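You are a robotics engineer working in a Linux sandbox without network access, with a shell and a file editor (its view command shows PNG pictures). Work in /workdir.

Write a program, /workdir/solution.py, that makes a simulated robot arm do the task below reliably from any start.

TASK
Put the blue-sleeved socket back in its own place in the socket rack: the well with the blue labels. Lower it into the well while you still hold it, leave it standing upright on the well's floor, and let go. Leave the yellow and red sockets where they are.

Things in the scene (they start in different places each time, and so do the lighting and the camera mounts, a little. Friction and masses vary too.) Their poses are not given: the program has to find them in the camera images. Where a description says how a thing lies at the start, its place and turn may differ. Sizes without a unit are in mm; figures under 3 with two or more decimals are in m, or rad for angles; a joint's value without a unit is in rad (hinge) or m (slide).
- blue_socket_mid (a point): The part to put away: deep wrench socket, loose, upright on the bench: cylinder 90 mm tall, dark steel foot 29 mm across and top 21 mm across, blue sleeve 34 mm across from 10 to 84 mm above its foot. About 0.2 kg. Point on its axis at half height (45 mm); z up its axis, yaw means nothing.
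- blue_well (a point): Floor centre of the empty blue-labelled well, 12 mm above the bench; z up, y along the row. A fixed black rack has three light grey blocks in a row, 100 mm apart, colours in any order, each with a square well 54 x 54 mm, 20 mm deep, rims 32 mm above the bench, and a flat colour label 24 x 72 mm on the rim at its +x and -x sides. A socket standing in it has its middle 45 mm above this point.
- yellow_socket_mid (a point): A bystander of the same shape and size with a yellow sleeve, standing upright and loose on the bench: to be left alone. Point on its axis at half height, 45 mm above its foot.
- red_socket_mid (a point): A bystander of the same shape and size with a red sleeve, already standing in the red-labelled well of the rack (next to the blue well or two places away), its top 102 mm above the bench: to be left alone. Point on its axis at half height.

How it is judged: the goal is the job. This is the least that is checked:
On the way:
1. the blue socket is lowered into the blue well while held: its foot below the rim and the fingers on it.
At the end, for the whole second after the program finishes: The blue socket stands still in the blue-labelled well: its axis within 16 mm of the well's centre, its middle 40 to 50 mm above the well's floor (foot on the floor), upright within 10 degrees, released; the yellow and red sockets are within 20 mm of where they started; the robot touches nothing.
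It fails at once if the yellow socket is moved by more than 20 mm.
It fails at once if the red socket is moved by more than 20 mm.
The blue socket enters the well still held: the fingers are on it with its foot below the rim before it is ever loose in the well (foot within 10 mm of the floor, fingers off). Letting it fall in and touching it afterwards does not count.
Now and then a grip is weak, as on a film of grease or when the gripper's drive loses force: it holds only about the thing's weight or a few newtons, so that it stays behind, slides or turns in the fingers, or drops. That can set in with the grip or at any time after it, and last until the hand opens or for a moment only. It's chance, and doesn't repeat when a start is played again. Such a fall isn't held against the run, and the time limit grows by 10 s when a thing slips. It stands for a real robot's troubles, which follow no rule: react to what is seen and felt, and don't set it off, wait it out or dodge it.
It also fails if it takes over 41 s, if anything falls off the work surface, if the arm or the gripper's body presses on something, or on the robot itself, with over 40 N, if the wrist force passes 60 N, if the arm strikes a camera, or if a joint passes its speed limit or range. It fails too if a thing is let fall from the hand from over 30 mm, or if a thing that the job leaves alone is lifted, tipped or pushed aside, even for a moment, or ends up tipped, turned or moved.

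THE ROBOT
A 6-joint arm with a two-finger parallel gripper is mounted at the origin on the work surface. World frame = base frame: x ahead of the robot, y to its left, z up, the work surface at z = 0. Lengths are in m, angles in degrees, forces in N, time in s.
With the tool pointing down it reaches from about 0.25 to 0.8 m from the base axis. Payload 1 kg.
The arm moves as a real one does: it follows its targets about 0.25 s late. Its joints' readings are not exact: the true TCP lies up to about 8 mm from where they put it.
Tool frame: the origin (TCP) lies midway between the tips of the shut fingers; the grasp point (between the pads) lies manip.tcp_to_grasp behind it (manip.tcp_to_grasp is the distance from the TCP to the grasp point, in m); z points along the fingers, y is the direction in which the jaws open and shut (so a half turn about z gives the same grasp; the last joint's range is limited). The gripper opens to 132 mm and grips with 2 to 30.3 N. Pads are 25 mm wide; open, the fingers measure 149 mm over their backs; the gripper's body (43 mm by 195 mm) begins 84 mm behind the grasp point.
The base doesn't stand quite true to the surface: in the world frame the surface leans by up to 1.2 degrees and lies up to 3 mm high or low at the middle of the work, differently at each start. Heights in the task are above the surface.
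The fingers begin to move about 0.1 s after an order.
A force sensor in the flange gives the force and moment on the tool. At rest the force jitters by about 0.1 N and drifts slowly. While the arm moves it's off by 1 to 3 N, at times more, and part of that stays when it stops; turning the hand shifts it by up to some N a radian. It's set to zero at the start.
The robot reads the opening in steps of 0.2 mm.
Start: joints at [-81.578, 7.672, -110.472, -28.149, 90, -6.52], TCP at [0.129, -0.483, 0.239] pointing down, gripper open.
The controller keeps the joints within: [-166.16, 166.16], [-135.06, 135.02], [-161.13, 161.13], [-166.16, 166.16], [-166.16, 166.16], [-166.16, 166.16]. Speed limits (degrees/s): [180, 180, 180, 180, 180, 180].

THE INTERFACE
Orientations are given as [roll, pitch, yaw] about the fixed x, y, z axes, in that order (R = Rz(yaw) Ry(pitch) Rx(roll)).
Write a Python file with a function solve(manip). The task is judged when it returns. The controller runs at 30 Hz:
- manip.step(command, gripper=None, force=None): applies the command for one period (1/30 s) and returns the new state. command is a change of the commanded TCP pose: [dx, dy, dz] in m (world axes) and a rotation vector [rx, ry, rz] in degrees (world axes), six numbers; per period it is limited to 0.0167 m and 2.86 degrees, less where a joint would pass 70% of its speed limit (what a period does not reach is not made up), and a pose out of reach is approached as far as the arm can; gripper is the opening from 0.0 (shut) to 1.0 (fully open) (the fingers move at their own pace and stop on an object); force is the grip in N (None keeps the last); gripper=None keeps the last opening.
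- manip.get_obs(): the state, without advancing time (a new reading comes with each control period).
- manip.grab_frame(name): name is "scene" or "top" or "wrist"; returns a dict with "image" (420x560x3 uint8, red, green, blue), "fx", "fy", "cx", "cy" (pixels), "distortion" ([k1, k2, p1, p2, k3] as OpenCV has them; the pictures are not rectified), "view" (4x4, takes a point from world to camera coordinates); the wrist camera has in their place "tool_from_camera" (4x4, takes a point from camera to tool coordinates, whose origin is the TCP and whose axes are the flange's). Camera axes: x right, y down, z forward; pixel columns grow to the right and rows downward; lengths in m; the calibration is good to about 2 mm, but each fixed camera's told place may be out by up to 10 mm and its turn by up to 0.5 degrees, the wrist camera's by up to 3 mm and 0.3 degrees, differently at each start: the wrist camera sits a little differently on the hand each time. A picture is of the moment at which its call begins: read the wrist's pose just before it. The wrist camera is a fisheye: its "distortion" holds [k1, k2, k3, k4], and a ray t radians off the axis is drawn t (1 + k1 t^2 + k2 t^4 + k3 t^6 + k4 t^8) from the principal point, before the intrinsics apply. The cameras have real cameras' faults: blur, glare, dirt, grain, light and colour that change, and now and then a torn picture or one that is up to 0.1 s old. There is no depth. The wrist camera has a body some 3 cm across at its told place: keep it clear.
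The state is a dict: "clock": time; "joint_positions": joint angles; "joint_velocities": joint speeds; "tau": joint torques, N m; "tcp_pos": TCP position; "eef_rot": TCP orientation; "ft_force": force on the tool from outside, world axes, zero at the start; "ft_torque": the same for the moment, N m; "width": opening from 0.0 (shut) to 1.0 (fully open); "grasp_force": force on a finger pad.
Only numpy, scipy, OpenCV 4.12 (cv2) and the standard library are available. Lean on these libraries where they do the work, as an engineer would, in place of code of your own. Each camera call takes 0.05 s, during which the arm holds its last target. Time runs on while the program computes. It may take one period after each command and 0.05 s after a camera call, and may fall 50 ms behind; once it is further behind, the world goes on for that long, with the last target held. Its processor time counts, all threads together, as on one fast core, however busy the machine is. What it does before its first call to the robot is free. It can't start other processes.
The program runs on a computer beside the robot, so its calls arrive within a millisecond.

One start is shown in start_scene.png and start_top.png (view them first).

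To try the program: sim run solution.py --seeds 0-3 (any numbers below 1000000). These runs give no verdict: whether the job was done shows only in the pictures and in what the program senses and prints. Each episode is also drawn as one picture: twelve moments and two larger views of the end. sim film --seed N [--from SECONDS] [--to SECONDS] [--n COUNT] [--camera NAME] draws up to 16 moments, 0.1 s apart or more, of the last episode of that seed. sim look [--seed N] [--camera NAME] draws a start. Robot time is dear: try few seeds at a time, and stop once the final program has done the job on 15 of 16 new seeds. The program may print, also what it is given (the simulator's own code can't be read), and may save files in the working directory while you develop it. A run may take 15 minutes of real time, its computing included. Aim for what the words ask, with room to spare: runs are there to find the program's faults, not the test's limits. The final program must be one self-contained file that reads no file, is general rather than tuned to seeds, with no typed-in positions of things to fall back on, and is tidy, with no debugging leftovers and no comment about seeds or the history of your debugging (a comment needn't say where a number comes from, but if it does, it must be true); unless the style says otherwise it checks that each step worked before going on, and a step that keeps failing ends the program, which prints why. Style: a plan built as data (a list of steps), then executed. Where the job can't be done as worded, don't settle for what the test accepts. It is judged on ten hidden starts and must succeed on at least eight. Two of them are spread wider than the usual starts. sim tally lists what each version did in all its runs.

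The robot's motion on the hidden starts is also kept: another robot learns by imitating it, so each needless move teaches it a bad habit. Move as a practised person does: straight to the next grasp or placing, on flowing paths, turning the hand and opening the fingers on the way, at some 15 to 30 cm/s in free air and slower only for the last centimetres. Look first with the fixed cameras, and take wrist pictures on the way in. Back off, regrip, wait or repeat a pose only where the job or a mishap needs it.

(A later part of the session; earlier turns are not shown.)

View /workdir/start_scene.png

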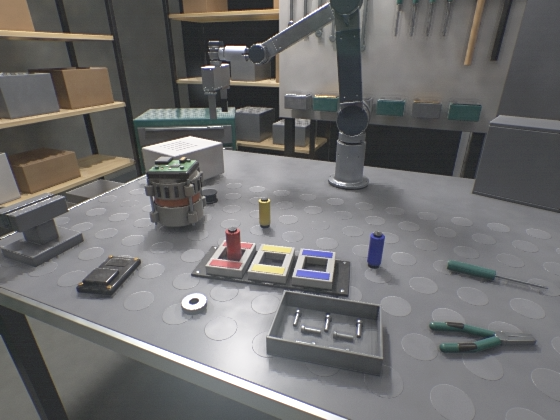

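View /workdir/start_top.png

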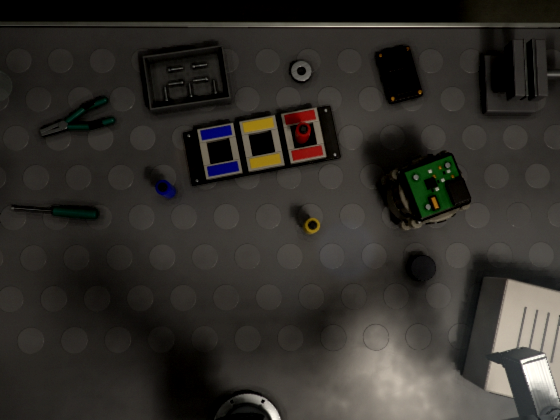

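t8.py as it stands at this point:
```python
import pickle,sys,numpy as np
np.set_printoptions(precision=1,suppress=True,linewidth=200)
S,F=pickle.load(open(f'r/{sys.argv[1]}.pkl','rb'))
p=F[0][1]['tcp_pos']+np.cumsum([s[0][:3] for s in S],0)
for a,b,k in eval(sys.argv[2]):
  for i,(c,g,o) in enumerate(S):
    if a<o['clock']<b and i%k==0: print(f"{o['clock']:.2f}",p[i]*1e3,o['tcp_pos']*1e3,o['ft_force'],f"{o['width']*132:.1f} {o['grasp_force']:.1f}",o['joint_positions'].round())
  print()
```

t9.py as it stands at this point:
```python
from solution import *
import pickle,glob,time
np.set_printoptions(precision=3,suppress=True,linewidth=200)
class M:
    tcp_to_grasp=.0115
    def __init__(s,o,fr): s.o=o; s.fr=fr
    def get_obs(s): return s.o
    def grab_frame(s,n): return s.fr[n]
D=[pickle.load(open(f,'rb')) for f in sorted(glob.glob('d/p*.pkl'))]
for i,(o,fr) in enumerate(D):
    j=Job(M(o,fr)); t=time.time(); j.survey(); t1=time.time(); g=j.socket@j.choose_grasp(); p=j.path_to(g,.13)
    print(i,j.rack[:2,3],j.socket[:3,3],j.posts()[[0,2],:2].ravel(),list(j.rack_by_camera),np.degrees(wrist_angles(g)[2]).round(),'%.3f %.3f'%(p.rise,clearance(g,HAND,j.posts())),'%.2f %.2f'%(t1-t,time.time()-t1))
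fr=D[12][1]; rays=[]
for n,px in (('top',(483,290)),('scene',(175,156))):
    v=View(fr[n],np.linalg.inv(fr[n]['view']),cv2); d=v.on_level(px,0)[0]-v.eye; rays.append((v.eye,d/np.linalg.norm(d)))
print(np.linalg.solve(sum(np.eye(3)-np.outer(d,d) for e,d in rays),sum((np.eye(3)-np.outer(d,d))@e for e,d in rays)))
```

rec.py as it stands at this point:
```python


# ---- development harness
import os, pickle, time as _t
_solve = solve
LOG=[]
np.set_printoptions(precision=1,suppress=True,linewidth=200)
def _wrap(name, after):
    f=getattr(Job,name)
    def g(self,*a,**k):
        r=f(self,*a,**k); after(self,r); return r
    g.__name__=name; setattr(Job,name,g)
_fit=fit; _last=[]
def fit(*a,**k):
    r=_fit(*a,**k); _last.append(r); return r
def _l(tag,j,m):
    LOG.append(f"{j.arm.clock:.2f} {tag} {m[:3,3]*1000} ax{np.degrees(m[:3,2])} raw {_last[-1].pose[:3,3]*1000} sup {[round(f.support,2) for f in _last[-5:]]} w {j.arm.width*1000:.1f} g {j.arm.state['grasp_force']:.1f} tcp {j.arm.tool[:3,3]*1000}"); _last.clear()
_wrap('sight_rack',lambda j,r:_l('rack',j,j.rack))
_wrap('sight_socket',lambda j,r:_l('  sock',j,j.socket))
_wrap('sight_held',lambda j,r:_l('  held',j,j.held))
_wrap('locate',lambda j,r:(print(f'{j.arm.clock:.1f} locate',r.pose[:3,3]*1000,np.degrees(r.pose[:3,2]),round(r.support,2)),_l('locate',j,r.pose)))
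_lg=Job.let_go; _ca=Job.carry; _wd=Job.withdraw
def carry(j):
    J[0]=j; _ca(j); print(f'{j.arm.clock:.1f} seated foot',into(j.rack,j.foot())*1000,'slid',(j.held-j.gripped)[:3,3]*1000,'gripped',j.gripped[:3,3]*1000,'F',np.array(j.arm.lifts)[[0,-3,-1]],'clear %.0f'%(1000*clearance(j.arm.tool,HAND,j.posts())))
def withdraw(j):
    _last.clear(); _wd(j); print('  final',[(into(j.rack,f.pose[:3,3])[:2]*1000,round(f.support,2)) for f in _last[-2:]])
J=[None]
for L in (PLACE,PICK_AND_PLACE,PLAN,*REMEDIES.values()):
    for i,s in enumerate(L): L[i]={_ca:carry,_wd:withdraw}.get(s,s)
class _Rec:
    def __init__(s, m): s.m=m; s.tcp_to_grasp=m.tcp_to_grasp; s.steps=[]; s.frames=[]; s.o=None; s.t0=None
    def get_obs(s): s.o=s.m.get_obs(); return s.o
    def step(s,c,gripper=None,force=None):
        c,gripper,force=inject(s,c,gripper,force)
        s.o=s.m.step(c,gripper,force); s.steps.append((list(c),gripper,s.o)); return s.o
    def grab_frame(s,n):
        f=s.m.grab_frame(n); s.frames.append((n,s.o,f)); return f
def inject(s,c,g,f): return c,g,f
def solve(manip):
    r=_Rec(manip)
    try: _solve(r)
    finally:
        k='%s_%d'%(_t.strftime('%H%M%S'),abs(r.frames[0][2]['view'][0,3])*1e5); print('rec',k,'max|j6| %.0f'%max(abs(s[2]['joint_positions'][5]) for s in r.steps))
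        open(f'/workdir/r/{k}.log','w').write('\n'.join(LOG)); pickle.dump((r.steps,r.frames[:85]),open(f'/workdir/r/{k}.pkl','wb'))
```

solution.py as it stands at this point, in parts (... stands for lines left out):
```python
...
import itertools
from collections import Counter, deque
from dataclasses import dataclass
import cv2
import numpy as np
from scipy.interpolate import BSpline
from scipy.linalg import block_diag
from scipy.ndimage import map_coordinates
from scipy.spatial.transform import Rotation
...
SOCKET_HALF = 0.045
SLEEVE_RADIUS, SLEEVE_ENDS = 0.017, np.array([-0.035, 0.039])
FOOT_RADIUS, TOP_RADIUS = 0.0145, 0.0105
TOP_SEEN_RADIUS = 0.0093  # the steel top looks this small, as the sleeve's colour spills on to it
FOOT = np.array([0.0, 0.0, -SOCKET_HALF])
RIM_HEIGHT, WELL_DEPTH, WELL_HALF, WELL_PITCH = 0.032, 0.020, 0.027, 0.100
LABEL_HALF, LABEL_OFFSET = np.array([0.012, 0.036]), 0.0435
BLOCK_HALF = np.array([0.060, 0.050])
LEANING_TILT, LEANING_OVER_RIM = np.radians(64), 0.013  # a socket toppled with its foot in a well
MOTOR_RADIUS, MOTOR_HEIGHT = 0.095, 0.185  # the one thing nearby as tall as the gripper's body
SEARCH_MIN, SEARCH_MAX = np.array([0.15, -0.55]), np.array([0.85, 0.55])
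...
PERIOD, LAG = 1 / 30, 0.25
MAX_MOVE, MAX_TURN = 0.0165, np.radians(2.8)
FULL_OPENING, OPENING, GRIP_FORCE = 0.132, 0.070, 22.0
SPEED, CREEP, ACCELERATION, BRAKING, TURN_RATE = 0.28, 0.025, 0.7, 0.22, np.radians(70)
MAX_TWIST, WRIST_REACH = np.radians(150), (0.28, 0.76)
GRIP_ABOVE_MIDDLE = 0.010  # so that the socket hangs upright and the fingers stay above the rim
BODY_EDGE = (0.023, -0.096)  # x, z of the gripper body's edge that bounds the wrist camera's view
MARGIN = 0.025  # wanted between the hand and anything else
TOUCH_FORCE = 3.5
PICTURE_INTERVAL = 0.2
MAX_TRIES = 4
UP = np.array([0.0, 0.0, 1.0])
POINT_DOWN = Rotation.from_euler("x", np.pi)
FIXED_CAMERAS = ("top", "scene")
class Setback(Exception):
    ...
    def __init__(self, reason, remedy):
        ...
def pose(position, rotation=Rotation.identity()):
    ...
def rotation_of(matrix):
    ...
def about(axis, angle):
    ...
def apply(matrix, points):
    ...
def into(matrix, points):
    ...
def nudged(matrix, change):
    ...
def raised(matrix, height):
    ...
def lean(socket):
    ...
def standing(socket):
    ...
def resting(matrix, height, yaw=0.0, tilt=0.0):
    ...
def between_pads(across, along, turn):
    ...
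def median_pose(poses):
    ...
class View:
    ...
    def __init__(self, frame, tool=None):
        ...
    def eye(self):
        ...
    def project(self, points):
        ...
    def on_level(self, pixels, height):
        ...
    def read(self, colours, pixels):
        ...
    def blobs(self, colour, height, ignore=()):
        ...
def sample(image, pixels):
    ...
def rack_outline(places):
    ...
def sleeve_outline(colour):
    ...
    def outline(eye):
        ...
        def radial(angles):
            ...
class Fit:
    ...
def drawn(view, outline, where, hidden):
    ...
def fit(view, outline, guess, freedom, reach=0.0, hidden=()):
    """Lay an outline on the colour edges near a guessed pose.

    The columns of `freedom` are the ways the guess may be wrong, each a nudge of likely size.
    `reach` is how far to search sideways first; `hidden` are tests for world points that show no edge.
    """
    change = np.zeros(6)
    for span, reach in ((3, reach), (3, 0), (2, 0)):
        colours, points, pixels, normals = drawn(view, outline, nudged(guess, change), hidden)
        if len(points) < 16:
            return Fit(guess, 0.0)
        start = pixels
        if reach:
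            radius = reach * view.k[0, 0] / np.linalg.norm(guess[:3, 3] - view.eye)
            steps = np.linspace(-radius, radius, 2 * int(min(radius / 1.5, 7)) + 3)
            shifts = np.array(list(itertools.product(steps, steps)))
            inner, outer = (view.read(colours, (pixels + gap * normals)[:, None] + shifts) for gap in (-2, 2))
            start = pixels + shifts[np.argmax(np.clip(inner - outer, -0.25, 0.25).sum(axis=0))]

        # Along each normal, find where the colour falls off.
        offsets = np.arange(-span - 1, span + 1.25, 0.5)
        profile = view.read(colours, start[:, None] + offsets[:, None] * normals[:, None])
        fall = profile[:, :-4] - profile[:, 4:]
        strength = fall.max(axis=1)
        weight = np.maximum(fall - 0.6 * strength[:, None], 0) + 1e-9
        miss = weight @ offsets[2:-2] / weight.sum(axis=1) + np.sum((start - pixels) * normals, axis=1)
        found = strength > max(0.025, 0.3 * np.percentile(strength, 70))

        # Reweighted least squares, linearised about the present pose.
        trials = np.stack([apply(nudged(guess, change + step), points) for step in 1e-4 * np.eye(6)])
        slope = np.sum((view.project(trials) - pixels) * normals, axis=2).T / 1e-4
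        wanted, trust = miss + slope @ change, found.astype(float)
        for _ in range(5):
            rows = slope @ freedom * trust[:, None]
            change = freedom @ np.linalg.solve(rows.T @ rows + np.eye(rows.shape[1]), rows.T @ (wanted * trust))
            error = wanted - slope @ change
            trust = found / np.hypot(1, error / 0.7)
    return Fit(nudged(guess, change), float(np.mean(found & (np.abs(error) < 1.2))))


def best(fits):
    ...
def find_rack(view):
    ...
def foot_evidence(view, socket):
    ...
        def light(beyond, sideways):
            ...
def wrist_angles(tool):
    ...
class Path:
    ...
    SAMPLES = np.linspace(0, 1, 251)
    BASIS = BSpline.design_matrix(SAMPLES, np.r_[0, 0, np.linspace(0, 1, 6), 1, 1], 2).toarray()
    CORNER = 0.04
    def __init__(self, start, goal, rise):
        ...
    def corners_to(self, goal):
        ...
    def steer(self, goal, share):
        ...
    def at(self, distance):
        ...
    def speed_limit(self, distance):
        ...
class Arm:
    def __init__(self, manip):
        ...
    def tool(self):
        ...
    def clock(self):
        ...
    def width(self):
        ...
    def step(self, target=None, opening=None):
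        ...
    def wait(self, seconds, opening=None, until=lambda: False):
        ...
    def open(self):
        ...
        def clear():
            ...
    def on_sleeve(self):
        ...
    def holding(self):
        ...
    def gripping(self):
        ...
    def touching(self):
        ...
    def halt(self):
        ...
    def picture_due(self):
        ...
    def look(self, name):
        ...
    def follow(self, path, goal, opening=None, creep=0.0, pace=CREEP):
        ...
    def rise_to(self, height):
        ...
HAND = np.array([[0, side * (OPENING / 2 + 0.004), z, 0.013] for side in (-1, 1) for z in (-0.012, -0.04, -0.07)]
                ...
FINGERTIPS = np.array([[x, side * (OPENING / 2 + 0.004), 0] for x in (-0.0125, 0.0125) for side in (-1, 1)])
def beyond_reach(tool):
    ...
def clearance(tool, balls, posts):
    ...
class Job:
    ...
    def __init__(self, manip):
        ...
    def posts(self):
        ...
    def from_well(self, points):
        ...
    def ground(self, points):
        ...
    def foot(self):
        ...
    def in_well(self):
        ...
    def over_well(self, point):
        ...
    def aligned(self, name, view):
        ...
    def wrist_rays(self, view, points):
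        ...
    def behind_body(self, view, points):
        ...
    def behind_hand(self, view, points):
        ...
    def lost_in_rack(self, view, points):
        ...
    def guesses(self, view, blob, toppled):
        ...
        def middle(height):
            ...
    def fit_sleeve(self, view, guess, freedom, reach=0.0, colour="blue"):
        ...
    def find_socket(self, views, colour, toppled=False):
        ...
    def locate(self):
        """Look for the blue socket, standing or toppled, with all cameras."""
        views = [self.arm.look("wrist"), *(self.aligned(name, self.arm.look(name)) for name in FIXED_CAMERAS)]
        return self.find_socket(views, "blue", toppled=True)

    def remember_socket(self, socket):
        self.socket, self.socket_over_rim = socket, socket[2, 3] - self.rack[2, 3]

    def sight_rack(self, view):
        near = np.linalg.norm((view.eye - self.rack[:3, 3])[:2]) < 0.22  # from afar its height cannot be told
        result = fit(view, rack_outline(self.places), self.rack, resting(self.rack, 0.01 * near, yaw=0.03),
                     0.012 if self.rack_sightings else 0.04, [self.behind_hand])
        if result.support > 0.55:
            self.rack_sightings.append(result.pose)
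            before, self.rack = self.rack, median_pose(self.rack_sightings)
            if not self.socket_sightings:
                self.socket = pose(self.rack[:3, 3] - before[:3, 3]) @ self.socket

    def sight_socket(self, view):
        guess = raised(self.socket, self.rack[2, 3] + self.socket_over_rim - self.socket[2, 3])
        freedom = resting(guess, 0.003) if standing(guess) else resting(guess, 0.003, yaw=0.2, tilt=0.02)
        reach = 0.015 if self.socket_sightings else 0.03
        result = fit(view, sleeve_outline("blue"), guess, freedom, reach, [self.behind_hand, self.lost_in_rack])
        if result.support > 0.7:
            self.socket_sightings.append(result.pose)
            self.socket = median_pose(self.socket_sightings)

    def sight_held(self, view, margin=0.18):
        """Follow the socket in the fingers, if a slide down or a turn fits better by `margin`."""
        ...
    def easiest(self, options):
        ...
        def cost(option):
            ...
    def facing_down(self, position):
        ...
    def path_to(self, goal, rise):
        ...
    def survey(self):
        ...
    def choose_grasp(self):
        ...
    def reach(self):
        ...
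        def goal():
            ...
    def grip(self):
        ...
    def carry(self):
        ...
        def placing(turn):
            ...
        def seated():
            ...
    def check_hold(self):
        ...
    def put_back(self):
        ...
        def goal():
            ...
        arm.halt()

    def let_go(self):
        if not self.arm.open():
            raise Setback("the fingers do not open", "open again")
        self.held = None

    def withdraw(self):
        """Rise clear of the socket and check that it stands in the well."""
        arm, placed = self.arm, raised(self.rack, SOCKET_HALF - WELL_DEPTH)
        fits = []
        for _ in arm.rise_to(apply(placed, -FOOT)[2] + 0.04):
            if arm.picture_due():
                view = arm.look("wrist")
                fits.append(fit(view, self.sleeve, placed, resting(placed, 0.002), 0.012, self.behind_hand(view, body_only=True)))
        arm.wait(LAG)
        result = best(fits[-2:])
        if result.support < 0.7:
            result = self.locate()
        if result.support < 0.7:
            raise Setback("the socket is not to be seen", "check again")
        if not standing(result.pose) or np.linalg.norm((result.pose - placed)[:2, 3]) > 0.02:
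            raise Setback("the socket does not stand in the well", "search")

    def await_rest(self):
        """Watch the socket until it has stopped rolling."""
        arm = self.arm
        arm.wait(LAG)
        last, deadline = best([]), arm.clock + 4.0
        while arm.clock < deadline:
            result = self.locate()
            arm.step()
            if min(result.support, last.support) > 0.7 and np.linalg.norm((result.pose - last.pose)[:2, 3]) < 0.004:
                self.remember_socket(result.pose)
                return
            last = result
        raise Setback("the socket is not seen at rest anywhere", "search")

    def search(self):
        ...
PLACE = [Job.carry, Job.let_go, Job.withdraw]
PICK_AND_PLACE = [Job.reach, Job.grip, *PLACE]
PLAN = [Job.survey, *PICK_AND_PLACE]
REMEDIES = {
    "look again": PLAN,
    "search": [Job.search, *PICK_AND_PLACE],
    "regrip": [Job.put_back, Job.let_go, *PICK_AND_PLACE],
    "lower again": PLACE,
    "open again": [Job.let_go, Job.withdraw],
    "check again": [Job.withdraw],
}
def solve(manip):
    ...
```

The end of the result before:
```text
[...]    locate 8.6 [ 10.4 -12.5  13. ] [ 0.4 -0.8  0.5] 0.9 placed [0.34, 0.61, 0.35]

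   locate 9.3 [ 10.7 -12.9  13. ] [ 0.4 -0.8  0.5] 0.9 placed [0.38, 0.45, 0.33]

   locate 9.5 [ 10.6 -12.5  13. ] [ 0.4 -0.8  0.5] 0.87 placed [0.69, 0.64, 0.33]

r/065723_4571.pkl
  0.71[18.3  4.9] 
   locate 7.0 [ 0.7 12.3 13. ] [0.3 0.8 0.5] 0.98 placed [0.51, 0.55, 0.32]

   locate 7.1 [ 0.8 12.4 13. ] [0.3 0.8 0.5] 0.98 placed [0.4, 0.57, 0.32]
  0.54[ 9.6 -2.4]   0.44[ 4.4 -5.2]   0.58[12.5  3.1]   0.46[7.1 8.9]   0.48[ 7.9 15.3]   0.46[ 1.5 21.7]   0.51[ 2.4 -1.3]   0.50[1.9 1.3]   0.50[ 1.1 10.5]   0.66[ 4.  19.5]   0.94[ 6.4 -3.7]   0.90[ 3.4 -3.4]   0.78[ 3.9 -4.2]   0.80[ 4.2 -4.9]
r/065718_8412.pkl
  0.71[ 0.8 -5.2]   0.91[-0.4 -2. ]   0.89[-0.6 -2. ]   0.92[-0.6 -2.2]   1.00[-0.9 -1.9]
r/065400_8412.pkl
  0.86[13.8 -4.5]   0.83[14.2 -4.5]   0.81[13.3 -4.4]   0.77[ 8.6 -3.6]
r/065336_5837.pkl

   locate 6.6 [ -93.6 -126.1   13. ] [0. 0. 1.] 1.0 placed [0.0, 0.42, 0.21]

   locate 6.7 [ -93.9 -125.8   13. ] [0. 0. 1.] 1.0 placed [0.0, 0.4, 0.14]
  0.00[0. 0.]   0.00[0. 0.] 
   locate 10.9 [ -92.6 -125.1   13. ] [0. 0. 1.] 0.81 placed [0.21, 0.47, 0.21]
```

```bash
cd /workdir; python3 - <<'E'
s=open('solution.py').read()
def between(a,b,new):
    global s
    i=s.index(a); j=s.index(b,i)
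    s=s[:i]+new+s[j:]
between("    def withdraw(","    def await_rest",'''    def withdraw(self):
        """Rise clear of the socket and check that it stands in the well."""
        arm, expected = self.arm, self.in_well()

        def as_expected(result):
            return standing(result.pose) and np.linalg.norm((result.pose - expected)[:2, 3]) < WELL_HALF

        for _ in arm.rise_to(apply(expected, -FOOT)[2] + 0.04):
            pass
        for view in (self.aligned("scene", arm.look("scene")), arm.look("wrist")):
            result = self.fit_sleeve(view, expected, resting(expected, 0.002), 0.010)
            if result.support > 0.72 and as_expected(result):
                return
        result = self.locate()
        if result.support < 0.8:
            raise Setback("the socket is not to be seen clearly", "check again")
        if not as_expected(result):
            raise Setback("the socket does not stand in the well", "search")

''')
open('solution.py','w').write(s)
r=open('rec.py').read()
r=r.replace("_last.clear(); _wd(j); print('  final',[(into(j.rack,f.pose[:3,3])[:2]*1000,round(f.support,2)) for f in _last[-2:]])",
"_last.clear(); _wd(j); u=[round(f.support,2) for f in _last[-2:]]; j.arm.wait(.3); f=j.fit_sleeve(j.arm.look('wrist'),j.in_well(),resting(j.in_well(),.004),.01); print('  final',u,into(j.rack,f.pose[:3,3])*1000,round(f.support,2))")
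open('rec.py','w').write(r)
E
cat solution.py rec.py > dev.py; sim run dev.py --seeds 12-15|grep -v drawn;  sim run dev.py --seeds 20-23 | grep -v drawn
```

```text
seed 12: ran (9.57 s, 0.17 s of it while the program computed)
  peaks (forces smoothed over 0.04 s; joint_speed as a share of its limit): {'wrist_N': 7.22, 'joint_speed': 0.26}
  printed:
    6.7 seated foot [  2.   -0.4 -25.1] slid [0. 0. 0.] gripped [-0.  -1.8  2.1] F [-1.5  6.5  6.8] clear 93
      final [0.89] [ 6.6 -1.  29.2] 0.66
    8.2 s: the blue socket stands in its well.
    rec 070348_6556 max|j6| 8
seed 13: ran (9.37 s, 0.2 s of it while the program computed)
  peaks (forces smoothed over 0.04 s; joint_speed as a share of its limit): {'wrist_N': 5.21, 'joint_speed': 0.26}
  printed:
    6.5 seated foot [  1.5   0.6 -28.9] slid [0. 0. 0.] gripped [-0.3 -0.2 -0.2] F [-1.4  3.3  4.7] clear 25
      final [0.88] [ 4.6  5.3 27.5] 0.78
    8.0 s: the blue socket stands in its well.
    rec 070347_4836 max|j6| 26
seed 14: ran (10.71 s, 0.19 s of it while the program computed)
  peaks (forces smoothed over 0.04 s; joint_speed as a share of its limit): {'wrist_N': 17.5, 'joint_speed': 0.22}
  printed:
    7.9 seated foot [  2.1  -2.  -23.3] slid [0. 0. 0.] gripped [-0.3 -0.9  1.4] F [-1.7  8.8 15.2] clear 27
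      final [1.0] [ 7.8 -4.3 28.9] 0.74
    9.4 s: the blue socket stands in its well.
    rec 070343_7549 max|j6| 8
seed 15: ran (9.02 s, 0.19 s of it while the program computed)
  peaks (forces smoothed over 0.04 s; joint_speed as a share of its limit): {'wrist_N': 11.07, 'joint_speed': 0.28}
  printed:
    6.2 seated foot [  3.2  -0.5 -25.1] slid [0. 0. 0.] gripped [-0.9 -4.3  3. ] F [-1.6  5.4 10.7] clear 26
      final [0.85] [ 7.6 -1.7 28.9] 0.53
    7.7 s: the blue socket stands in its well.
    rec 070346_5136 max|j6| 8
4 run
seed 20: ran (9.74 s, 0.21 s of it while the program computed)
  peaks (forces smoothed over 0.04 s; joint_speed as a share of its limit): {'wrist_N': 15.32, 'joint_speed': 0.2}
  printed:
    6.9 seated foot [  2.3  -0.4 -24.6] slid [0. 0. 0.] gripped [-0.2 -1.7  2.5] F [-1.4  6.9 13.5] clear 88
      final [0.83] [ 5.7 -1.1 28.6] 0.72
    8.4 s: the blue socket stands in its well.
    rec 070410_8564 max|j6| 7
seed 21: ran (11.6 s, 0.28 s of it while the program computed)
  peaks (forces smoothed over 0.04 s; joint_speed as a share of its limit): {'wrist_N': 12.02, 'joint_speed': 0.27}
  printed:
    4.5 s, carry: the socket slides in the fingers
    8.8 seated foot [  3.4  -0.6 -21.9] slid [0. 0. 0.] gripped [ 0.4 -1.5 -1.6] F [-2.8  3.9  9.8] clear 91
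      final [0.88] [ 7.3  0.2 29.2] 0.61
    10.2 s: the blue socket stands in its well.
    rec 070418_6126 max|j6| 8
seed 22: ran (9.15 s, 0.22 s of it while the program computed)
  peaks (forces smoothed over 0.04 s; joint_speed as a share of its limit): {'wrist_N': 10.6, 'joint_speed': 0.26}
  printed:
    6.3 seated foot [  2.5  -0.7 -24.9] slid [0. 0. 0.] gripped [-2.7 -1.5  5. ] F [-1.3  7.7 10.8] clear 26
      final [0.88] [ 6.9 -0.9 23.8] 0.92
    7.8 s: the blue socket stands in its well.
    rec 070409_4498 max|j6| 26
seed 23: ran (8.46 s, 0.26 s of it while the program computed)
  peaks (forces smoothed over 0.04 s; joint_speed as a share of its limit): {'wrist_N': 16.54, 'joint_speed': 0.27}
  printed:
    5.7 seated foot [  3.    0.1 -18.1] slid [-0.3 -0.   6. ] gripped [ 1.2 -0.9 -2.3] F [-1.8  8.5 14.2] clear 95
      final [0.89] [ 8.  -0.8 29.4] 0.97
    7.1 s: the blue socket stands in its well.
    rec 070408_7452 max|j6| 7
4 run
```

```bash
cd /workdir; cat > truth.py <<'E'
_s2=_solve
def _solve(m):
    _s2(m); j=J[0]; a=j.arm
    g=pose([-.17,0,.08])@a.aim
    for _ in a.follow(Path(a.aim,g,0.0),lambda:g): pass
    a.wait(.3)
    v=j.aligned('top',a.look('top')); r=fit(v,rack_outline(j.places),j.rack,resting(j.rack,0,yaw=.03),.01); j.rack=r.pose
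    f=j.fit_sleeve(v,j.in_well(),resting(j.in_well(),0),.01); print('  TRUTH',into(j.rack,f.pose[:3,3])*1000,round(f.support,2),round(r.support,2))
E
cat solution.py rec.py truth.py > dev.py; sim run dev.py --seeds 24-27 | grep -v "drawn\|peaks\|printed"; python3 t8.py 070346_5136 "[(5.2,6.8,2)]"; cut -c1-170 r/070346_5136.log | tail -24
```

```text
seed 24: ran (11.52 s, 0.23 s of it while the program computed)
    5.2 s, carry: the wrist camera does not see the rack
    6.9 seated foot [  1.5  -0.5 -23.1] slid [ 1.  -0.5  4.2] gripped [-2.9 -3.9  7.5] F [-1.6  4.6 10.1] clear 27
      final [0.86] [-0.8 -1.1 29. ] 0.73
    8.3 s: the blue socket stands in its well.
      TRUTH [-1.7 -1.9 25. ] 0.86 1.0
    rec 070457_4505 max|j6| 28
seed 25: ran (11.63 s, 0.23 s of it while the program computed)
    7.0 seated foot [  2.1  -1.1 -22.3] slid [0. 0. 0.] gripped [ 0.5 -3.5 -2.5] F [-2.3  6.3  9.7] clear 26
      final [0.86] [ 7.7 -2.6 28.7] 0.77
    8.5 s: the blue socket stands in its well.
      TRUTH [ 5.9 -0.8 25. ] 1.0 0.96
    rec 070456_5489 max|j6| 10
seed 26: ran (12.89 s, 0.24 s of it while the program computed)
    8.3 seated foot [  2.2  -2.4 -24.5] slid [-0.1 -1.   3.4] gripped [-0.2 -0.   0.9] F [-1.8  3.9 10.8] clear 27
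      final [0.88] [ 5.4 -2.1 27.7] 0.59
    9.7 s: the blue socket stands in its well.
      TRUTH [ 2.3 -1.1 25. ] 1.0 0.99
    rec 070458_5879 max|j6| 9
seed 27: ran (11.1 s, 0.23 s of it while the program computed)
    6.5 seated foot [  1.9   1.2 -22.6] slid [0. 0. 0.] gripped [-2.5  0.2  6.1] F [-2.9  2.6  9.8] clear 28
      final [0.86] [ 6.9  3.3 28.8] 0.97
    7.9 s: the blue socket stands in its well.
      TRUTH [ 4.   3.1 25. ] 1.0 0.99
    rec 070456_6493 max|j6| 15
4 run
5.22 [608.1 -43.2  70.3] [603.2 -47.2  95.2] [-2.7 -0.6 -2.1] 33.7 22.0 [-10.  36. -99. -45.  90.  -6.]
5.29 [608.1 -43.2  66.9] [604.9 -46.5  88.7] [-2.6 -0.5 -1.5] 33.7 22.0 [-10.  37. -99. -46.  90.  -6.]
5.41 [608.3 -43.2  62.8] [606.6 -45.3  78.2] [-2.1 -0.6 -1.6] 33.7 22.0 [-10.  38. -99. -48.  90.  -6.]
5.47 [608.3 -43.2  61.2] [607.2 -44.8  73.8] [-3.  -0.1 -1.2] 33.7 22.0 [-10.  39. -99. -48.  90.  -6.]
5.54 [608.3 -43.2  59.5] [607.8 -44.5  70.3] [-2.6 -0.5 -1.4] 33.7 22.0 [-10.  39. -99. -49.  90.  -6.]
5.61 [608.3 -43.2  57.8] [608.2 -44.3  67.4] [-2.7 -0.4 -2.6] 33.7 22.0 [-10.  39. -99. -49.  90.  -6.]
5.67 [608.3 -43.2  56.2] [608.5 -44.1  64.9] [-2.3 -0.4 -2.2] 33.7 22.0 [ -9.  40. -99. -49.  90.  -6.]
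5.74 [608.3 -43.2  54.5] [608.7 -44.   62.8] [-2.7 -0.3 -1.9] 33.7 22.0 [ -9.  40. -99. -50.  90.  -6.]
5.81 [608.3 -43.2  52.8] [609.  -44.   60.9] [-3.1 -0.8 -1.7] 33.7 22.0 [ -9.  40. -99. -50.  90.  -6.]
5.88 [608.3 -43.2  51.2] [609.1 -44.   59.2] [-2.7 -0.6 -1.8] 33.7 22.0 [ -9.  41. -99. -50.  90.  -6.]
5.94 [608.3 -43.2  49.5] [609.3 -44.   57.4] [-2.9 -1.1 -1.7] 33.7 22.0 [ -9.  41. -99. -51.  90.  -6.]
6.01 [608.3 -43.2  47.8] [609.4 -44.   55.7] [-2.5 -0.3 -1.8] 33.7 22.0 [ -9.  41. -99. -51.  90.  -6.]
6.08 [608.3 -43.2  46.2] [609.5 -44.   54.1] [-2.9 -0.1 -1.6] 33.7 22.0 [ -9.  41. -99. -51.  90.  -6.]
6.14 [608.3 -43.2  45.6] [609.7 -44.1  52.5] [-4.4 -0.7  5.4] 33.7 22.0 [ -9.  41. -99. -51.  90.  -6.]
6.21 [608.3 -43.2  52.5] [610.8 -44.2  52.5] [-5.3  0.2 10.7] 33.7 22.0 [ -9.  42. -99. -52.  90.  -6.]
6.28 [608.3 -43.2  52.5] [611.2 -44.3  52.5] [-5.3 -0.1 11.5] 33.7 22.0 [ -9.  42. -99. -52.  90.  -6.]
6.34 [608.3 -43.2  52.5] [610.7 -44.2  51.8] [-3.3 -0.  -1.1] 36.3 0.0 [ -9.  42. -99. -52.  90.  -6.]
6.41 [608.3 -43.2  52.5] [609.9 -44.1  51.3] [-2.5 -0.3 -0.3] 48.6 0.0 [ -9.  42. -99. -51.  90.  -6.]
6.47 [608.3 -43.2  53.3] [609.3 -44.   50.9] [-2.1 -0.5  0.1] 62.8 0.0 [ -9.  42. -99. -51.  90.  -6.]
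6.54 [608.3 -43.2  57.2] [608.8 -43.9  50.6] [-2.3 -0.5  0.2] 68.2 0.0 [ -9.  42. -99. -51.  90.  -6.]
6.61 [608.3 -43.2  64.2] [608.2 -43.8  51.1] [-2.3 -0.2 -0. ] 69.6 0.0 [ -9.  41. -99. -51.  90.  -6.]
6.67 [608.3 -43.2  74.3] [607.9 -43.8  53.3] [-2.5 -0.3 -0.3] 70.0 0.0 [ -9.  41. -99. -51.  90.  -6.]
6.74 [608.3 -43.2  85.4] [607.6 -43.7  57.4] [-2.3 -0.6 -0.5] 70.0 0.0 [ -9.  41. -99. -50.  90.  -6.]

2.33 rack [607.6 -34.7  32. ] ax[ 0.  -0.  57.3] raw [607.6 -36.3  28.4] sup [0.98] w 70.0 g 0.0 tcp [ 424.  -132.9  175.2]
2.33   sock [452.1 -95.8  43.1] ax[ 0.   0.  57.3] raw [450.7 -96.9  43.7] sup [1.0] w 70.0 g 0.0 tcp [ 424.  -132.9  175.2]
2.54 rack [607.4 -36.3  32. ] ax[ 0.  -0.  57.3] raw [607.4 -37.6  28.2] sup [1.0] w 70.0 g 0.0 tcp [ 447.9 -105.   144.1]
2.54   sock [451.2 -96.9  43.1] ax[ 0.   0.  57.3] raw [451.2 -97.8  42.9] sup [1.0] w 70.0 g 0.0 tcp [ 447.9 -105.   144.1]
2.76 rack [607.2 -36.4  28.4] ax[ 0.  -0.  57.3] raw [607.2 -38.5  28.4] sup [0.98] w 70.0 g 0.0 tcp [452.9 -98.1 106.4]
2.76   sock [450.7 -97.3  42.9] ax[ 0.   0.  57.3] raw [450.1 -97.3  38.3] sup [0.89] w 70.0 g 0.0 tcp [452.9 -98.1 106.4]
2.98 rack [607.4 -37.6  28.4] ax[ 0.  -0.  57.3] raw [607.4 -38.8  28.3] sup [0.89] w 70.0 g 0.0 tcp [452.7 -97.4  75.6]
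2.98   sock [450.2 -97.8  38.4] ax[ 0.   0.  57.3] raw [450.2 -97.8  38.4] sup [1.0] w 70.0 g 0.0 tcp [452.7 -97.4  75.6]
3.77 rack [607.4 -38.5  28.3] ax[ 0.  -0.  57.3] raw [608.1 -38.9  27.9] sup [0.93, 0.82] w 33.7 g 22.0 tcp [451.5 -97.3  40.5]
3.77   held [-0.9 -4.3  3. ] ax[  0.3  -0.  -57.3] raw [451.5 -92.9  37.5] sup [0.93] w 33.7 g 22.0 tcp [451.5 -97.3  40.5]
3.99 rack [607.4 -38.8  28.3] ax[ 0.  -0.  57.3] raw [607.9 -38.8  28.4] sup [0.82] w 33.7 g 22.0 tcp [447.5 -96.7  54.2]
3.99   held [-0.9 -4.3  3. ] ax[  0.3  -0.  -57.3] raw [447.5 -92.2  51.2] sup [0.93] w 33.7 g 22.0 tcp [447.5 -96.7  54.2]
4.21 rack [607.4 -38.8  28.4] ax[ 0.  -0.  57.3] raw [607.4 -38.8  29.7] sup [0.97] w 33.7 g 22.0 tcp [449.8 -97.2  97. ]
4.21   held [-0.9 -4.3  3. ] ax[  0.3  -0.  -57.3] raw [449.8 -92.8  94. ] sup [0.93] w 33.7 g 22.0 tcp [449.8 -97.2  97. ]
4.42 rack [607.7 -38.8  28.4] ax[ 0.  -0.  57.3] raw [607.7 -38.2  29.1] sup [1.0] w 33.7 g 22.0 tcp [483.  -89.4 135. ]
4.42   held [-0.9 -4.3  3. ] ax[  0.3  -0.  -57.3] raw [482.9 -84.9 132. ] sup [0.93] w 33.7 g 22.0 tcp [483.  -89.4 135. ]
4.64 rack [607.7 -38.8  29.1] ax[ 0.  -0.  57.3] raw [607.4 -38.8  29.6] sup [0.99] w 33.7 g 22.0 tcp [532.8 -72.9 147. ]
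4.64   held [-0.9 -4.3  3. ] ax[  0.3  -0.  -57.3] raw [532.4 -68.5 144. ] sup [0.93] w 33.7 g 22.0 tcp [532.8 -72.9 147. ]
4.86 rack [607.7 -38.8  29.1] ax[ 0.  -0.  57.3] raw [614.3 -37.5  28.4] sup [0.98] w 33.7 g 22.0 tcp [577.8 -57.6 140.9]
4.86   held [-0.9 -4.3  3. ] ax[  0.3  -0.  -57.3] raw [577.3 -53.2 137.9] sup [0.9] w 33.7 g 22.0 tcp [577.8 -57.6 140.9]
5.08 rack [607.5 -38.8  29.6] ax[ 0.  -0.  57.3] raw [607.5 -40.4  30.9] sup [0.97] w 33.7 g 22.0 tcp [599.2 -49.1 114.8]
5.08   held [-0.9 -4.3  3. ] ax[  0.3  -0.  -57.3] raw [598.6 -44.7 111.8] sup [0.86] w 33.7 g 22.0 tcp [599.2 -49.1 114.8]
5.29 rack [607.7 -38.8  29.6] ax[ 0.  -0.  57.3] raw [607.9 -40.9  30.9] sup [0.94] w 33.7 g 22.0 tcp [604.9 -46.5  88.7]
5.29   held [-0.9 -4.3  3. ] ax[  0.3  -0.  -57.3] raw [604.2 -42.2  85.7] sup [0.77] w 33.7 g 22.0 tcp [604.9 -46.5  88.7]
```

```bash
cd /workdir; cut -c1-170 r/070457_4505.log | grep -v held; cat > t14.py <<'E'
from solution import *
import pickle,sys
S,F=pickle.load(open(f'r/{sys.argv[1]}.pkl','rb'))
W=[f for f in F if f[0]=='wrist']
ims=[]
for i in np.linspace(0,len(W)-1,8).astype(int):
    n,o,f=W[i]; v=View(f,np.eye(4)); ims.append(np.vstack([f['image'][60:290,130:430,::-1],np.clip(np.dstack([v.colour[c] for c in('blue','yellow','red')])*700,0,255)[60:290,130:430].astype(np.uint8)]))
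cv2.imwrite('pics/c.png',cv2.resize(np.vstack([np.hstack(ims[:4]),np.hstack(ims[4:])]),None,fx=1.4,fy=1.4))
E
python3 t14.py 070457_4505
```

View /workdir/pics/c.png

```text
0.43 rack [511.3  49.2  32. ] ax[ 0.   0.  57.3] raw [511.3  49.2  32. ] sup [1.0, 0.91, 1.0, 0.91, 0.0] w 131.9 g 0.0 tcp [ 128.9 -482.9  238.1]
0.43   sock [ 382.  -257.9   45. ] ax[ 0.   0.  57.3] raw [ 382.  -257.9   45. ] sup [0.0] w 131.9 g 0.0 tcp [ 128.9 -482.9  238.1]
0.65 rack [511.3  49.2  32. ] ax[ 0.   0.  57.3] raw [511.3  49.2  32. ] sup [0.0] w 89.9 g 0.0 tcp [ 138.  -476.5  239.6]
0.65   sock [ 390.2 -265.2   42.6] ax[ 0.  -0.  57.3] raw [ 390.2 -265.2   42.6] sup [0.7] w 89.9 g 0.0 tcp [ 138.  -476.5  239.6]
0.87 rack [511.3  49.2  32. ] ax[ 0.   0.  57.3] raw [511.3  49.2  32. ] sup [0.0] w 70.2 g 0.0 tcp [ 169.  -449.4  235.6]
0.87   sock [ 390.9 -265.    42.7] ax[ 0.  -0.  57.3] raw [ 391.7 -264.9   42.8] sup [0.75] w 70.2 g 0.0 tcp [ 169.  -449.4  235.6]
1.08 rack [511.3  49.2  32. ] ax[ 0.   0.  57.3] raw [511.3  49.2  32. ] sup [0.0] w 70.0 g 0.0 tcp [ 213.  -414.6  230.4]
1.08   sock [ 391.7 -264.9   42.8] ax[ 0.  -0.  57.3] raw [ 392.3 -263.    43.9] sup [0.73] w 70.0 g 0.0 tcp [ 213.  -414.6  230.4]
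1.30 rack [511.3  49.2  32. ] ax[ 0.   0.  57.3] raw [514.1  73.3  32. ] sup [0.53] w 70.0 g 0.0 tcp [ 259.4 -377.1  221.3]
1.30   sock [ 391.7 -264.9   42.8] ax[ 0.  -0.  57.3] raw [ 392.6 -262.    44.1] sup [0.68] w 70.0 g 0.0 tcp [ 259.4 -377.1  221.3]
1.52 rack [511.3  49.2  32. ] ax[ 0.   0.  57.3] raw [500.6  71.7  32. ] sup [0.22] w 70.0 g 0.0 tcp [ 305.6 -339.7  210.6]
1.52   sock [ 391.7 -263.2   43. ] ax[ 0.  -0.  57.3] raw [ 391.2 -263.2   43. ] sup [0.75] w 70.0 g 0.0 tcp [ 305.6 -339.7  210.6]
1.73 rack [511.3  49.2  32. ] ax[ 0.   0.  57.3] raw [490.9  57.5  32. ] sup [0.19] w 70.0 g 0.0 tcp [ 349.9 -303.3  190.5]
1.73   sock [ 391.2 -263.2   43. ] ax[ 0.  -0.  57.3] raw [ 390.4 -265.2   41.4] sup [1.0] w 70.0 g 0.0 tcp [ 349.9 -303.3  190.5]
1.95 rack [511.3  49.2  32. ] ax[ 0.   0.  57.3] raw [486.2  54.3  32. ] sup [0.18] w 70.0 g 0.0 tcp [ 382.4 -275.7  158.4]
1.95   sock [ 390.4 -264.5   41.4] ax[ 0.  -0.  57.3] raw [ 389.6 -264.5   40.8] sup [1.0] w 70.0 g 0.0 tcp [ 382.4 -275.7  158.4]
2.17 rack [511.3  49.2  32. ] ax[ 0.   0.  57.3] raw [488.8  52.2  32. ] sup [0.17] w 70.0 g 0.0 tcp [ 391.5 -266.9  117.5]
2.17   sock [ 390.4 -264.7   40.8] ax[ 0.  -0.  57.3] raw [ 391.8 -264.7   38.7] sup [0.86] w 70.0 g 0.0 tcp [ 391.5 -266.9  117.5]
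2.38 rack [511.3  49.2  32. ] ax[ 0.   0.  57.3] raw [487.2  55.   32. ] sup [0.38] w 70.0 g 0.0 tcp [ 392.4 -265.9   82.6]
2.38   sock [ 389.6 -264.7   38.7] ax[ 0.  -0.  57.3] raw [ 389.3 -265.4   35.6] sup [1.0] w 70.0 g 0.0 tcp [ 392.4 -265.9   82.6]
3.25 rack [511.3  49.2  32. ] ax[ 0.   0.  57.3] raw [483.3  52.3  32. ] sup [0.89, 0.3] w 33.7 g 22.0 tcp [ 391.1 -264.7   39.6]
3.47 rack [511.3  49.2  32. ] ax[ 0.   0.  57.3] raw [468.8  42.5  32. ] sup [0.32] w 33.7 g 22.0 tcp [ 388.  -262.    53.3]
3.68 rack [511.3  49.2  32. ] ax[ 0.   0.  57.3] raw [489.3  55.8  32. ] sup [0.28] w 33.7 g 22.0 tcp [ 387.8 -261.8   96.9]
3.90 rack [511.3  49.2  32. ] ax[ 0.   0.  57.3] raw [485.3  53.   32. ] sup [0.13] w 33.7 g 22.0 tcp [ 393.2 -253.5  150. ]
4.12 rack [511.3  49.2  32. ] ax[ 0.   0.  57.3] raw [462.6  27.   32. ] sup [0.16] w 33.7 g 22.0 tcp [ 410.4 -210.6  177.7]
4.33 rack [511.3  49.2  32. ] ax[ 0.   0.  57.3] raw [520.7  44.3  32. ] sup [0.2] w 33.7 g 22.0 tcp [ 431.8 -157.4  187.7]
4.55 rack [511.3  49.2  32. ] ax[ 0.   0.  57.3] raw [515.1  48.7  19.9] sup [0.37] w 33.7 g 22.0 tcp [ 454.7 -102.5  193.2]
4.77 rack [511.3  49.2  32. ] ax[ 0.   0.  57.3] raw [513.6  46.1  19.9] sup [0.49] w 33.7 g 22.0 tcp [476.5 -47.  189.4]
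4.98 rack [511.3  49.2  32. ] ax[ 0.   0.  57.3] raw [515.4  51.2  21.4] sup [0.45] w 33.7 g 22.0 tcp [497.6   3.7 178. ]
5.20 rack [511.3  49.2  32. ] ax[ 0.   0.  57.3] raw [512.7  42.4  22.6] sup [0.39] w 33.7 g 22.0 tcp [510.7  35.2 150.7]
5.42 rack [513.2  43.8  26.3] ax[ 0.   0.  57.3] raw [513.2  43.8  26.3] sup [0.62] w 33.7 g 22.0 tcp [513.9  42.8 121.6]
5.63 rack [513.1  43.4  25.7] ax[ 0.   0.  57.3] raw [513.   43.1  25. ] sup [0.61] w 33.7 g 22.0 tcp [512.9  45.  125. ]
5.85 rack [513.1  43.4  25.7] ax[ 0.   0.  57.3] raw [512.6  41.5  22.1] sup [0.52] w 33.7 g 22.0 tcp [519.3  44.8 128.1]
6.07 rack [513.1  43.1  25. ] ax[ 0.   0.  57.3] raw [513.1  42.2  24.4] sup [0.57] w 33.7 g 22.0 tcp [520.   43.3 101.6]
```

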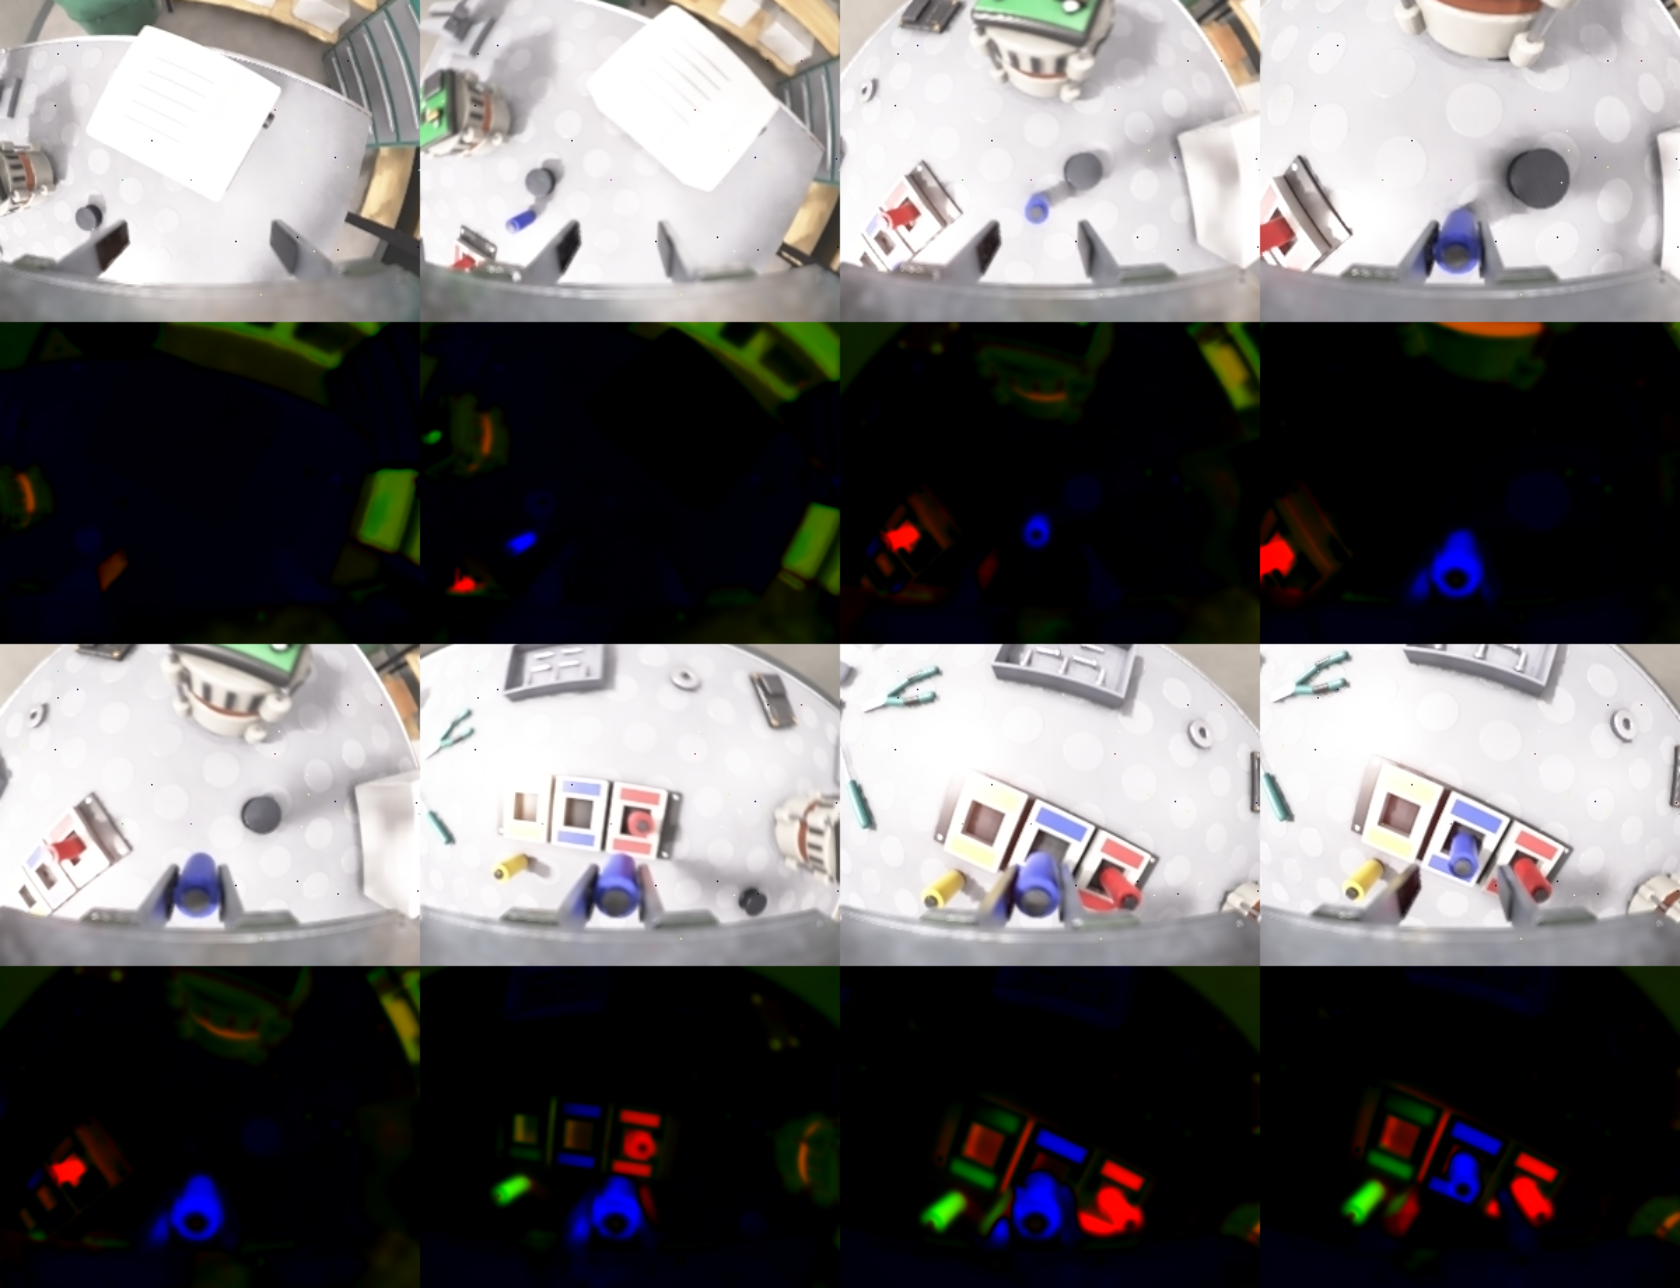

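```bash
cd /workdir; python3 - <<'E'
s=open('solution.py').read()
def rep(a,b):
    global s
    assert s.count(a)==1,a
    s=s.replace(a,b)
def between(a,b,new):
    global s
    i=s.index(a); j=s.index(b,i)
    s=s[:i]+new+s[j:]
rep('''        found = strength > max(0.025, 0.3 * np.percentile(strength, 70))
''','''        typical = {colour: np.percentile(strength[colours == colour], 70) for colour in set(colours)}
        found = strength > np.maximum(0.018, [0.3 * typical[colour] for colour in colours])
''')
between("    def sight_rack(","    def sight_socket",'''    def sight_rack(self, view):
        """Refine the rack's place. A distant sight is rough: it serves only until there is a near one."""
        near = np.linalg.norm((view.eye - self.rack[:3, 3])[:2]) < 0.22
        if self.rack_sightings and not near:
            return
        result = fit(view, rack_outline(self.places), self.rack, resting(self.rack, 0.01 * near, yaw=0.03),
                     0.015 if len(self.rack_sightings) > 2 else 0.04, [self.behind_hand])
        if result.support < (0.42 if near else 0.7):
            return
        if near:
            self.rack_sightings.append(result.pose)
        before, self.rack = self.rack, median_pose(self.rack_sightings) if near else result.pose
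        if not self.socket_sightings:
            self.socket = pose(self.rack[:3, 3] - before[:3, 3]) @ self.socket

''')
open('solution.py','w').write(s)
E
cat > t15.py <<'E'
import solution
from solution import *
import pickle,sys,glob,time
np.set_printoptions(precision=0,suppress=True,linewidth=200)
class M:
    tcp_to_grasp=.0115
    def __init__(s,F): s.F=F; s.i=0
    def get_obs(s): return s.F[s.i][1]
    def grab_frame(s,n): s.i+=1; return s.F[s.i-1][2]
f0=solution.fit; L=[]
def f1(*a,**k): r=f0(*a,**k); L.append(r); return r
solution.fit=f1
for fn in sorted(glob.glob('r/070[34]*.pkl'))+['r/001.pkl','r/000.pkl']:
    S,F=pickle.load(open(fn,'rb')); m=M(F); j=Job(m); j.survey(); out=[]; was=False; R=[]
    while m.i<len(F) and F[m.i][0]=='wrist':
        o=F[m.i][1]; v=j.arm.look('wrist'); j.held=pose([0,0,0],POINT_DOWN) if o['grasp_force']>3 else None
        near=np.linalg.norm((v.eye - j.rack[:3, 3])[:2]) < 0.22
        L.clear(); j.sight_rack(v)
        if L and near: R.append(L[-1])
    print(fn[2:-4],' '.join(f"{r.support:.2f}({np.linalg.norm((r.pose-j.rack)[:2,3])*1e3:.0f},{(r.pose-j.rack)[2,3]*1e3:.0f})" for r in R[-10:]))
    if 0: print(j.rack[:3,3])
E
OMP_NUM_THREADS=1 python3 t15.py; OMP_NUM_THREADS=1 python3 t9.py | cut -c1-100
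```

```text
070343_7549 1.00(2,-2) 1.00(23,-6) 0.99(2,-1) 1.00(2,0) 0.99(2,-1) 1.00(2,-2) 1.00(1,-1) 0.97(0,0) 0.96(0,0) 0.97(0,1)
070346_5136 0.92(0,-1) 0.85(0,-1) 0.85(0,-1) 0.84(0,-1) 0.97(0,0) 1.00(1,-0) 0.99(0,0) 0.98(7,-1) 0.97(2,1) 0.94(2,1)
070347_4836 0.95(2,-3) 0.85(2,-2) 0.84(2,-3) 0.85(2,-2) 0.95(3,-2) 0.94(2,-2) 0.92(1,-1) 0.98(0,0) 0.97(0,0) 0.92(0,0)
070348_6556 0.97(1,-1) 0.97(1,-1) 0.97(1,-1) 0.97(1,-0) 0.98(0,-0) 0.99(0,-1) 0.99(0,0) 0.99(0,0) 0.99(0,0) 0.99(1,-6)
070408_7452 0.99(3,1) 0.98(3,2) 0.98(3,2) 0.98(3,2) 0.99(4,1) 1.00(4,-1) 1.00(2,-1) 0.95(0,0) 0.99(1,1) 0.99(1,2)
070409_4498 0.99(18,0) 1.00(1,0) 1.00(1,0) 0.97(0,-1) 0.96(1,-0)
070410_8564 1.00(3,-1) 1.00(2,-1) 0.97(1,-1) 0.95(0,0) 0.93(1,0) 0.87(1,1)
070418_6126 0.94(2,-2) 0.91(2,-1) 0.91(2,-1) 0.94(2,-1) 0.94(2,-1) 0.92(1,-1) 0.98(0,-1) 1.00(0,0) 1.00(0,0) 1.00(0,1)
070456_5489 0.90(4,-2) 0.89(4,-2) 0.91(3,-1) 0.93(2,-2) 0.94(2,-2) 0.97(1,-2) 1.00(0,-1) 0.99(0,0) 0.98(0,1) 0.98(0,1)
070456_6493 0.98(4,-0) 1.00(3,-0) 1.00(10,-1) 0.99(1,-0) 0.99(0,0) 0.96(0,1) 0.96(1,1)
070457_4505 0.37(5,-6) 0.57(2,-5) 0.55(8,-7) 0.62(0,-1) 0.77(0,0) 0.76(0,0) 0.67(0,-0) 0.75(0,1)
070458_5879 0.95(5,-3) 0.97(3,-3) 0.97(3,-1) 1.00(3,-2) 1.00(3,-2) 1.00(2,-2) 0.99(0,0) 0.99(0,-0) 0.99(0,0) 0.95(0,0)
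001 0.96(3,5) 0.91(3,3) 0.75(2,0) 0.55(2,-2) 0.47(1,-3) 0.29(2,-1) 0.32(1,2) 0.30(1,-1) 0.45(0,5) 0.45(2,0)
000 0.97(2,-1) 0.96(2,-1) 0.99(1,-2) 0.99(1,-1) 0.99(0,-0) 0.99(0,-1) 0.99(0,0) 0.98(0,1) 0.97(1,1) 0.99(0,-1)
0 [0.55  0.119] [ 0.503 -0.123  0.045] [ 0.384  0.136  0.588 -0.438] ['top', 'scene'] -0.0 0.130 0.1
1 [ 0.591 -0.206] [0.516 0.002 0.045] [ 0.447 -0.119  0.567 -0.416] ['top', 'scene'] -0.0 0.130 0.06
2 [0.597 0.084] [0.435 0.192 0.045] [ 0.439 -0.126  0.603 -0.416] ['top', 'scene'] -0.0 0.130 0.130 
3 [ 0.629 -0.022] [ 0.48  -0.137  0.045] [ 0.44   0.091  0.633 -0.487] ['top', 'scene'] -0.0 0.130 0
4 [0.629 0.252] [0.506 0.128 0.045] [ 0.446 -0.146  0.615 -0.423] ['top', 'scene'] -0.0 0.130 0.051 
5 [ 0.619 -0.096] [ 0.476 -0.258  0.045] [ 0.471  0.221  0.602 -0.436] ['top', 'scene'] -0.0 0.130 0
6 [0.571 0.154] [ 0.412 -0.274  0.045] [ 0.448  0.175  0.614 -0.424] ['top', 'scene'] -0.0 0.130 0.0
7 [ 0.523 -0.008] [0.467 0.142 0.045] [ 0.367 -0.168  0.606 -0.418] ['top', 'scene'] -0.0 0.130 0.23
8 [ 0.635 -0.011] [ 0.424 -0.249  0.045] [ 0.426  0.183  0.603 -0.425] ['top', 'scene'] -0.0 0.130 0
9 [ 0.575 -0.122] [ 0.446 -0.147  0.045] [ 0.473  0.249  0.618 -0.418] ['top', 'scene'] -0.0 0.130 0
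10 [ 0.595 -0.057] [0.49  0.009 0.045] [ 0.421 -0.155  0.588 -0.454] ['top', 'scene'] -0.0 0.130 0.0
11 [0.49  0.088] [ 0.542 -0.143  0.045] [ 0.344  0.186  0.582 -0.439] ['top', 'scene'] -0.0 0.130 0.
12 [0.585 0.024] [0.482 0.109 0.045] [ 0.454 -0.099  0.571 -0.453] ['top', 'scene'] -0.0 0.130 0.114
13 [ 0.641 -0.036] [ 0.51  -0.09   0.045] [ 0.482  0.119  0.559 -0.413] ['top', 'scene'] -0.0 0.130 
14 [ 0.531 -0.079] [0.574 0.206 0.045] [ 0.411 -0.125  0.604 -0.477] ['top', 'scene'] -0.0 0.130 0.1
15 [ 0.612 -0.042] [ 0.455 -0.101  0.045] [ 0.429  0.253  0.6   -0.477] ['top', 'scene'] -0.0 0.130 
16 [ 0.543 -0.128] [0.437 0.167 0.045] [ 0.404 -0.202  0.538 -0.398] ['top', 'scene'] -0.0 0.130 0.0
17 [ 0.635 -0.163] [ 0.461 -0.139  0.045] [ 0.399  0.062  0.547 -0.463] ['top', 'scene'] -0.0 0.130 
18 [ 0.564 -0.121] [ 0.346 -0.346  0.045] [ 0.466  0.188  0.554 -0.441] ['top', 'scene'] -0.0 0.130 
19 [0.52  0.033] [ 0.362 -0.252  0.045] [ 0.421  0.247  0.587 -0.417] ['top', 'scene'] -0.0 0.130 0.
Traceback (most recent call last):
  File "/workdir/t9.py", line 15, in <module>
    v=View(fr[n],np.linalg.inv(fr[n]['view']),cv2); d=v.on_level(px,0)[0]-v.eye; rays.append((v.eye,d/np.linalg.norm(d)))
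TypeError: View.__init__() takes from 2 to 3 positional arguments but 4 were given
```

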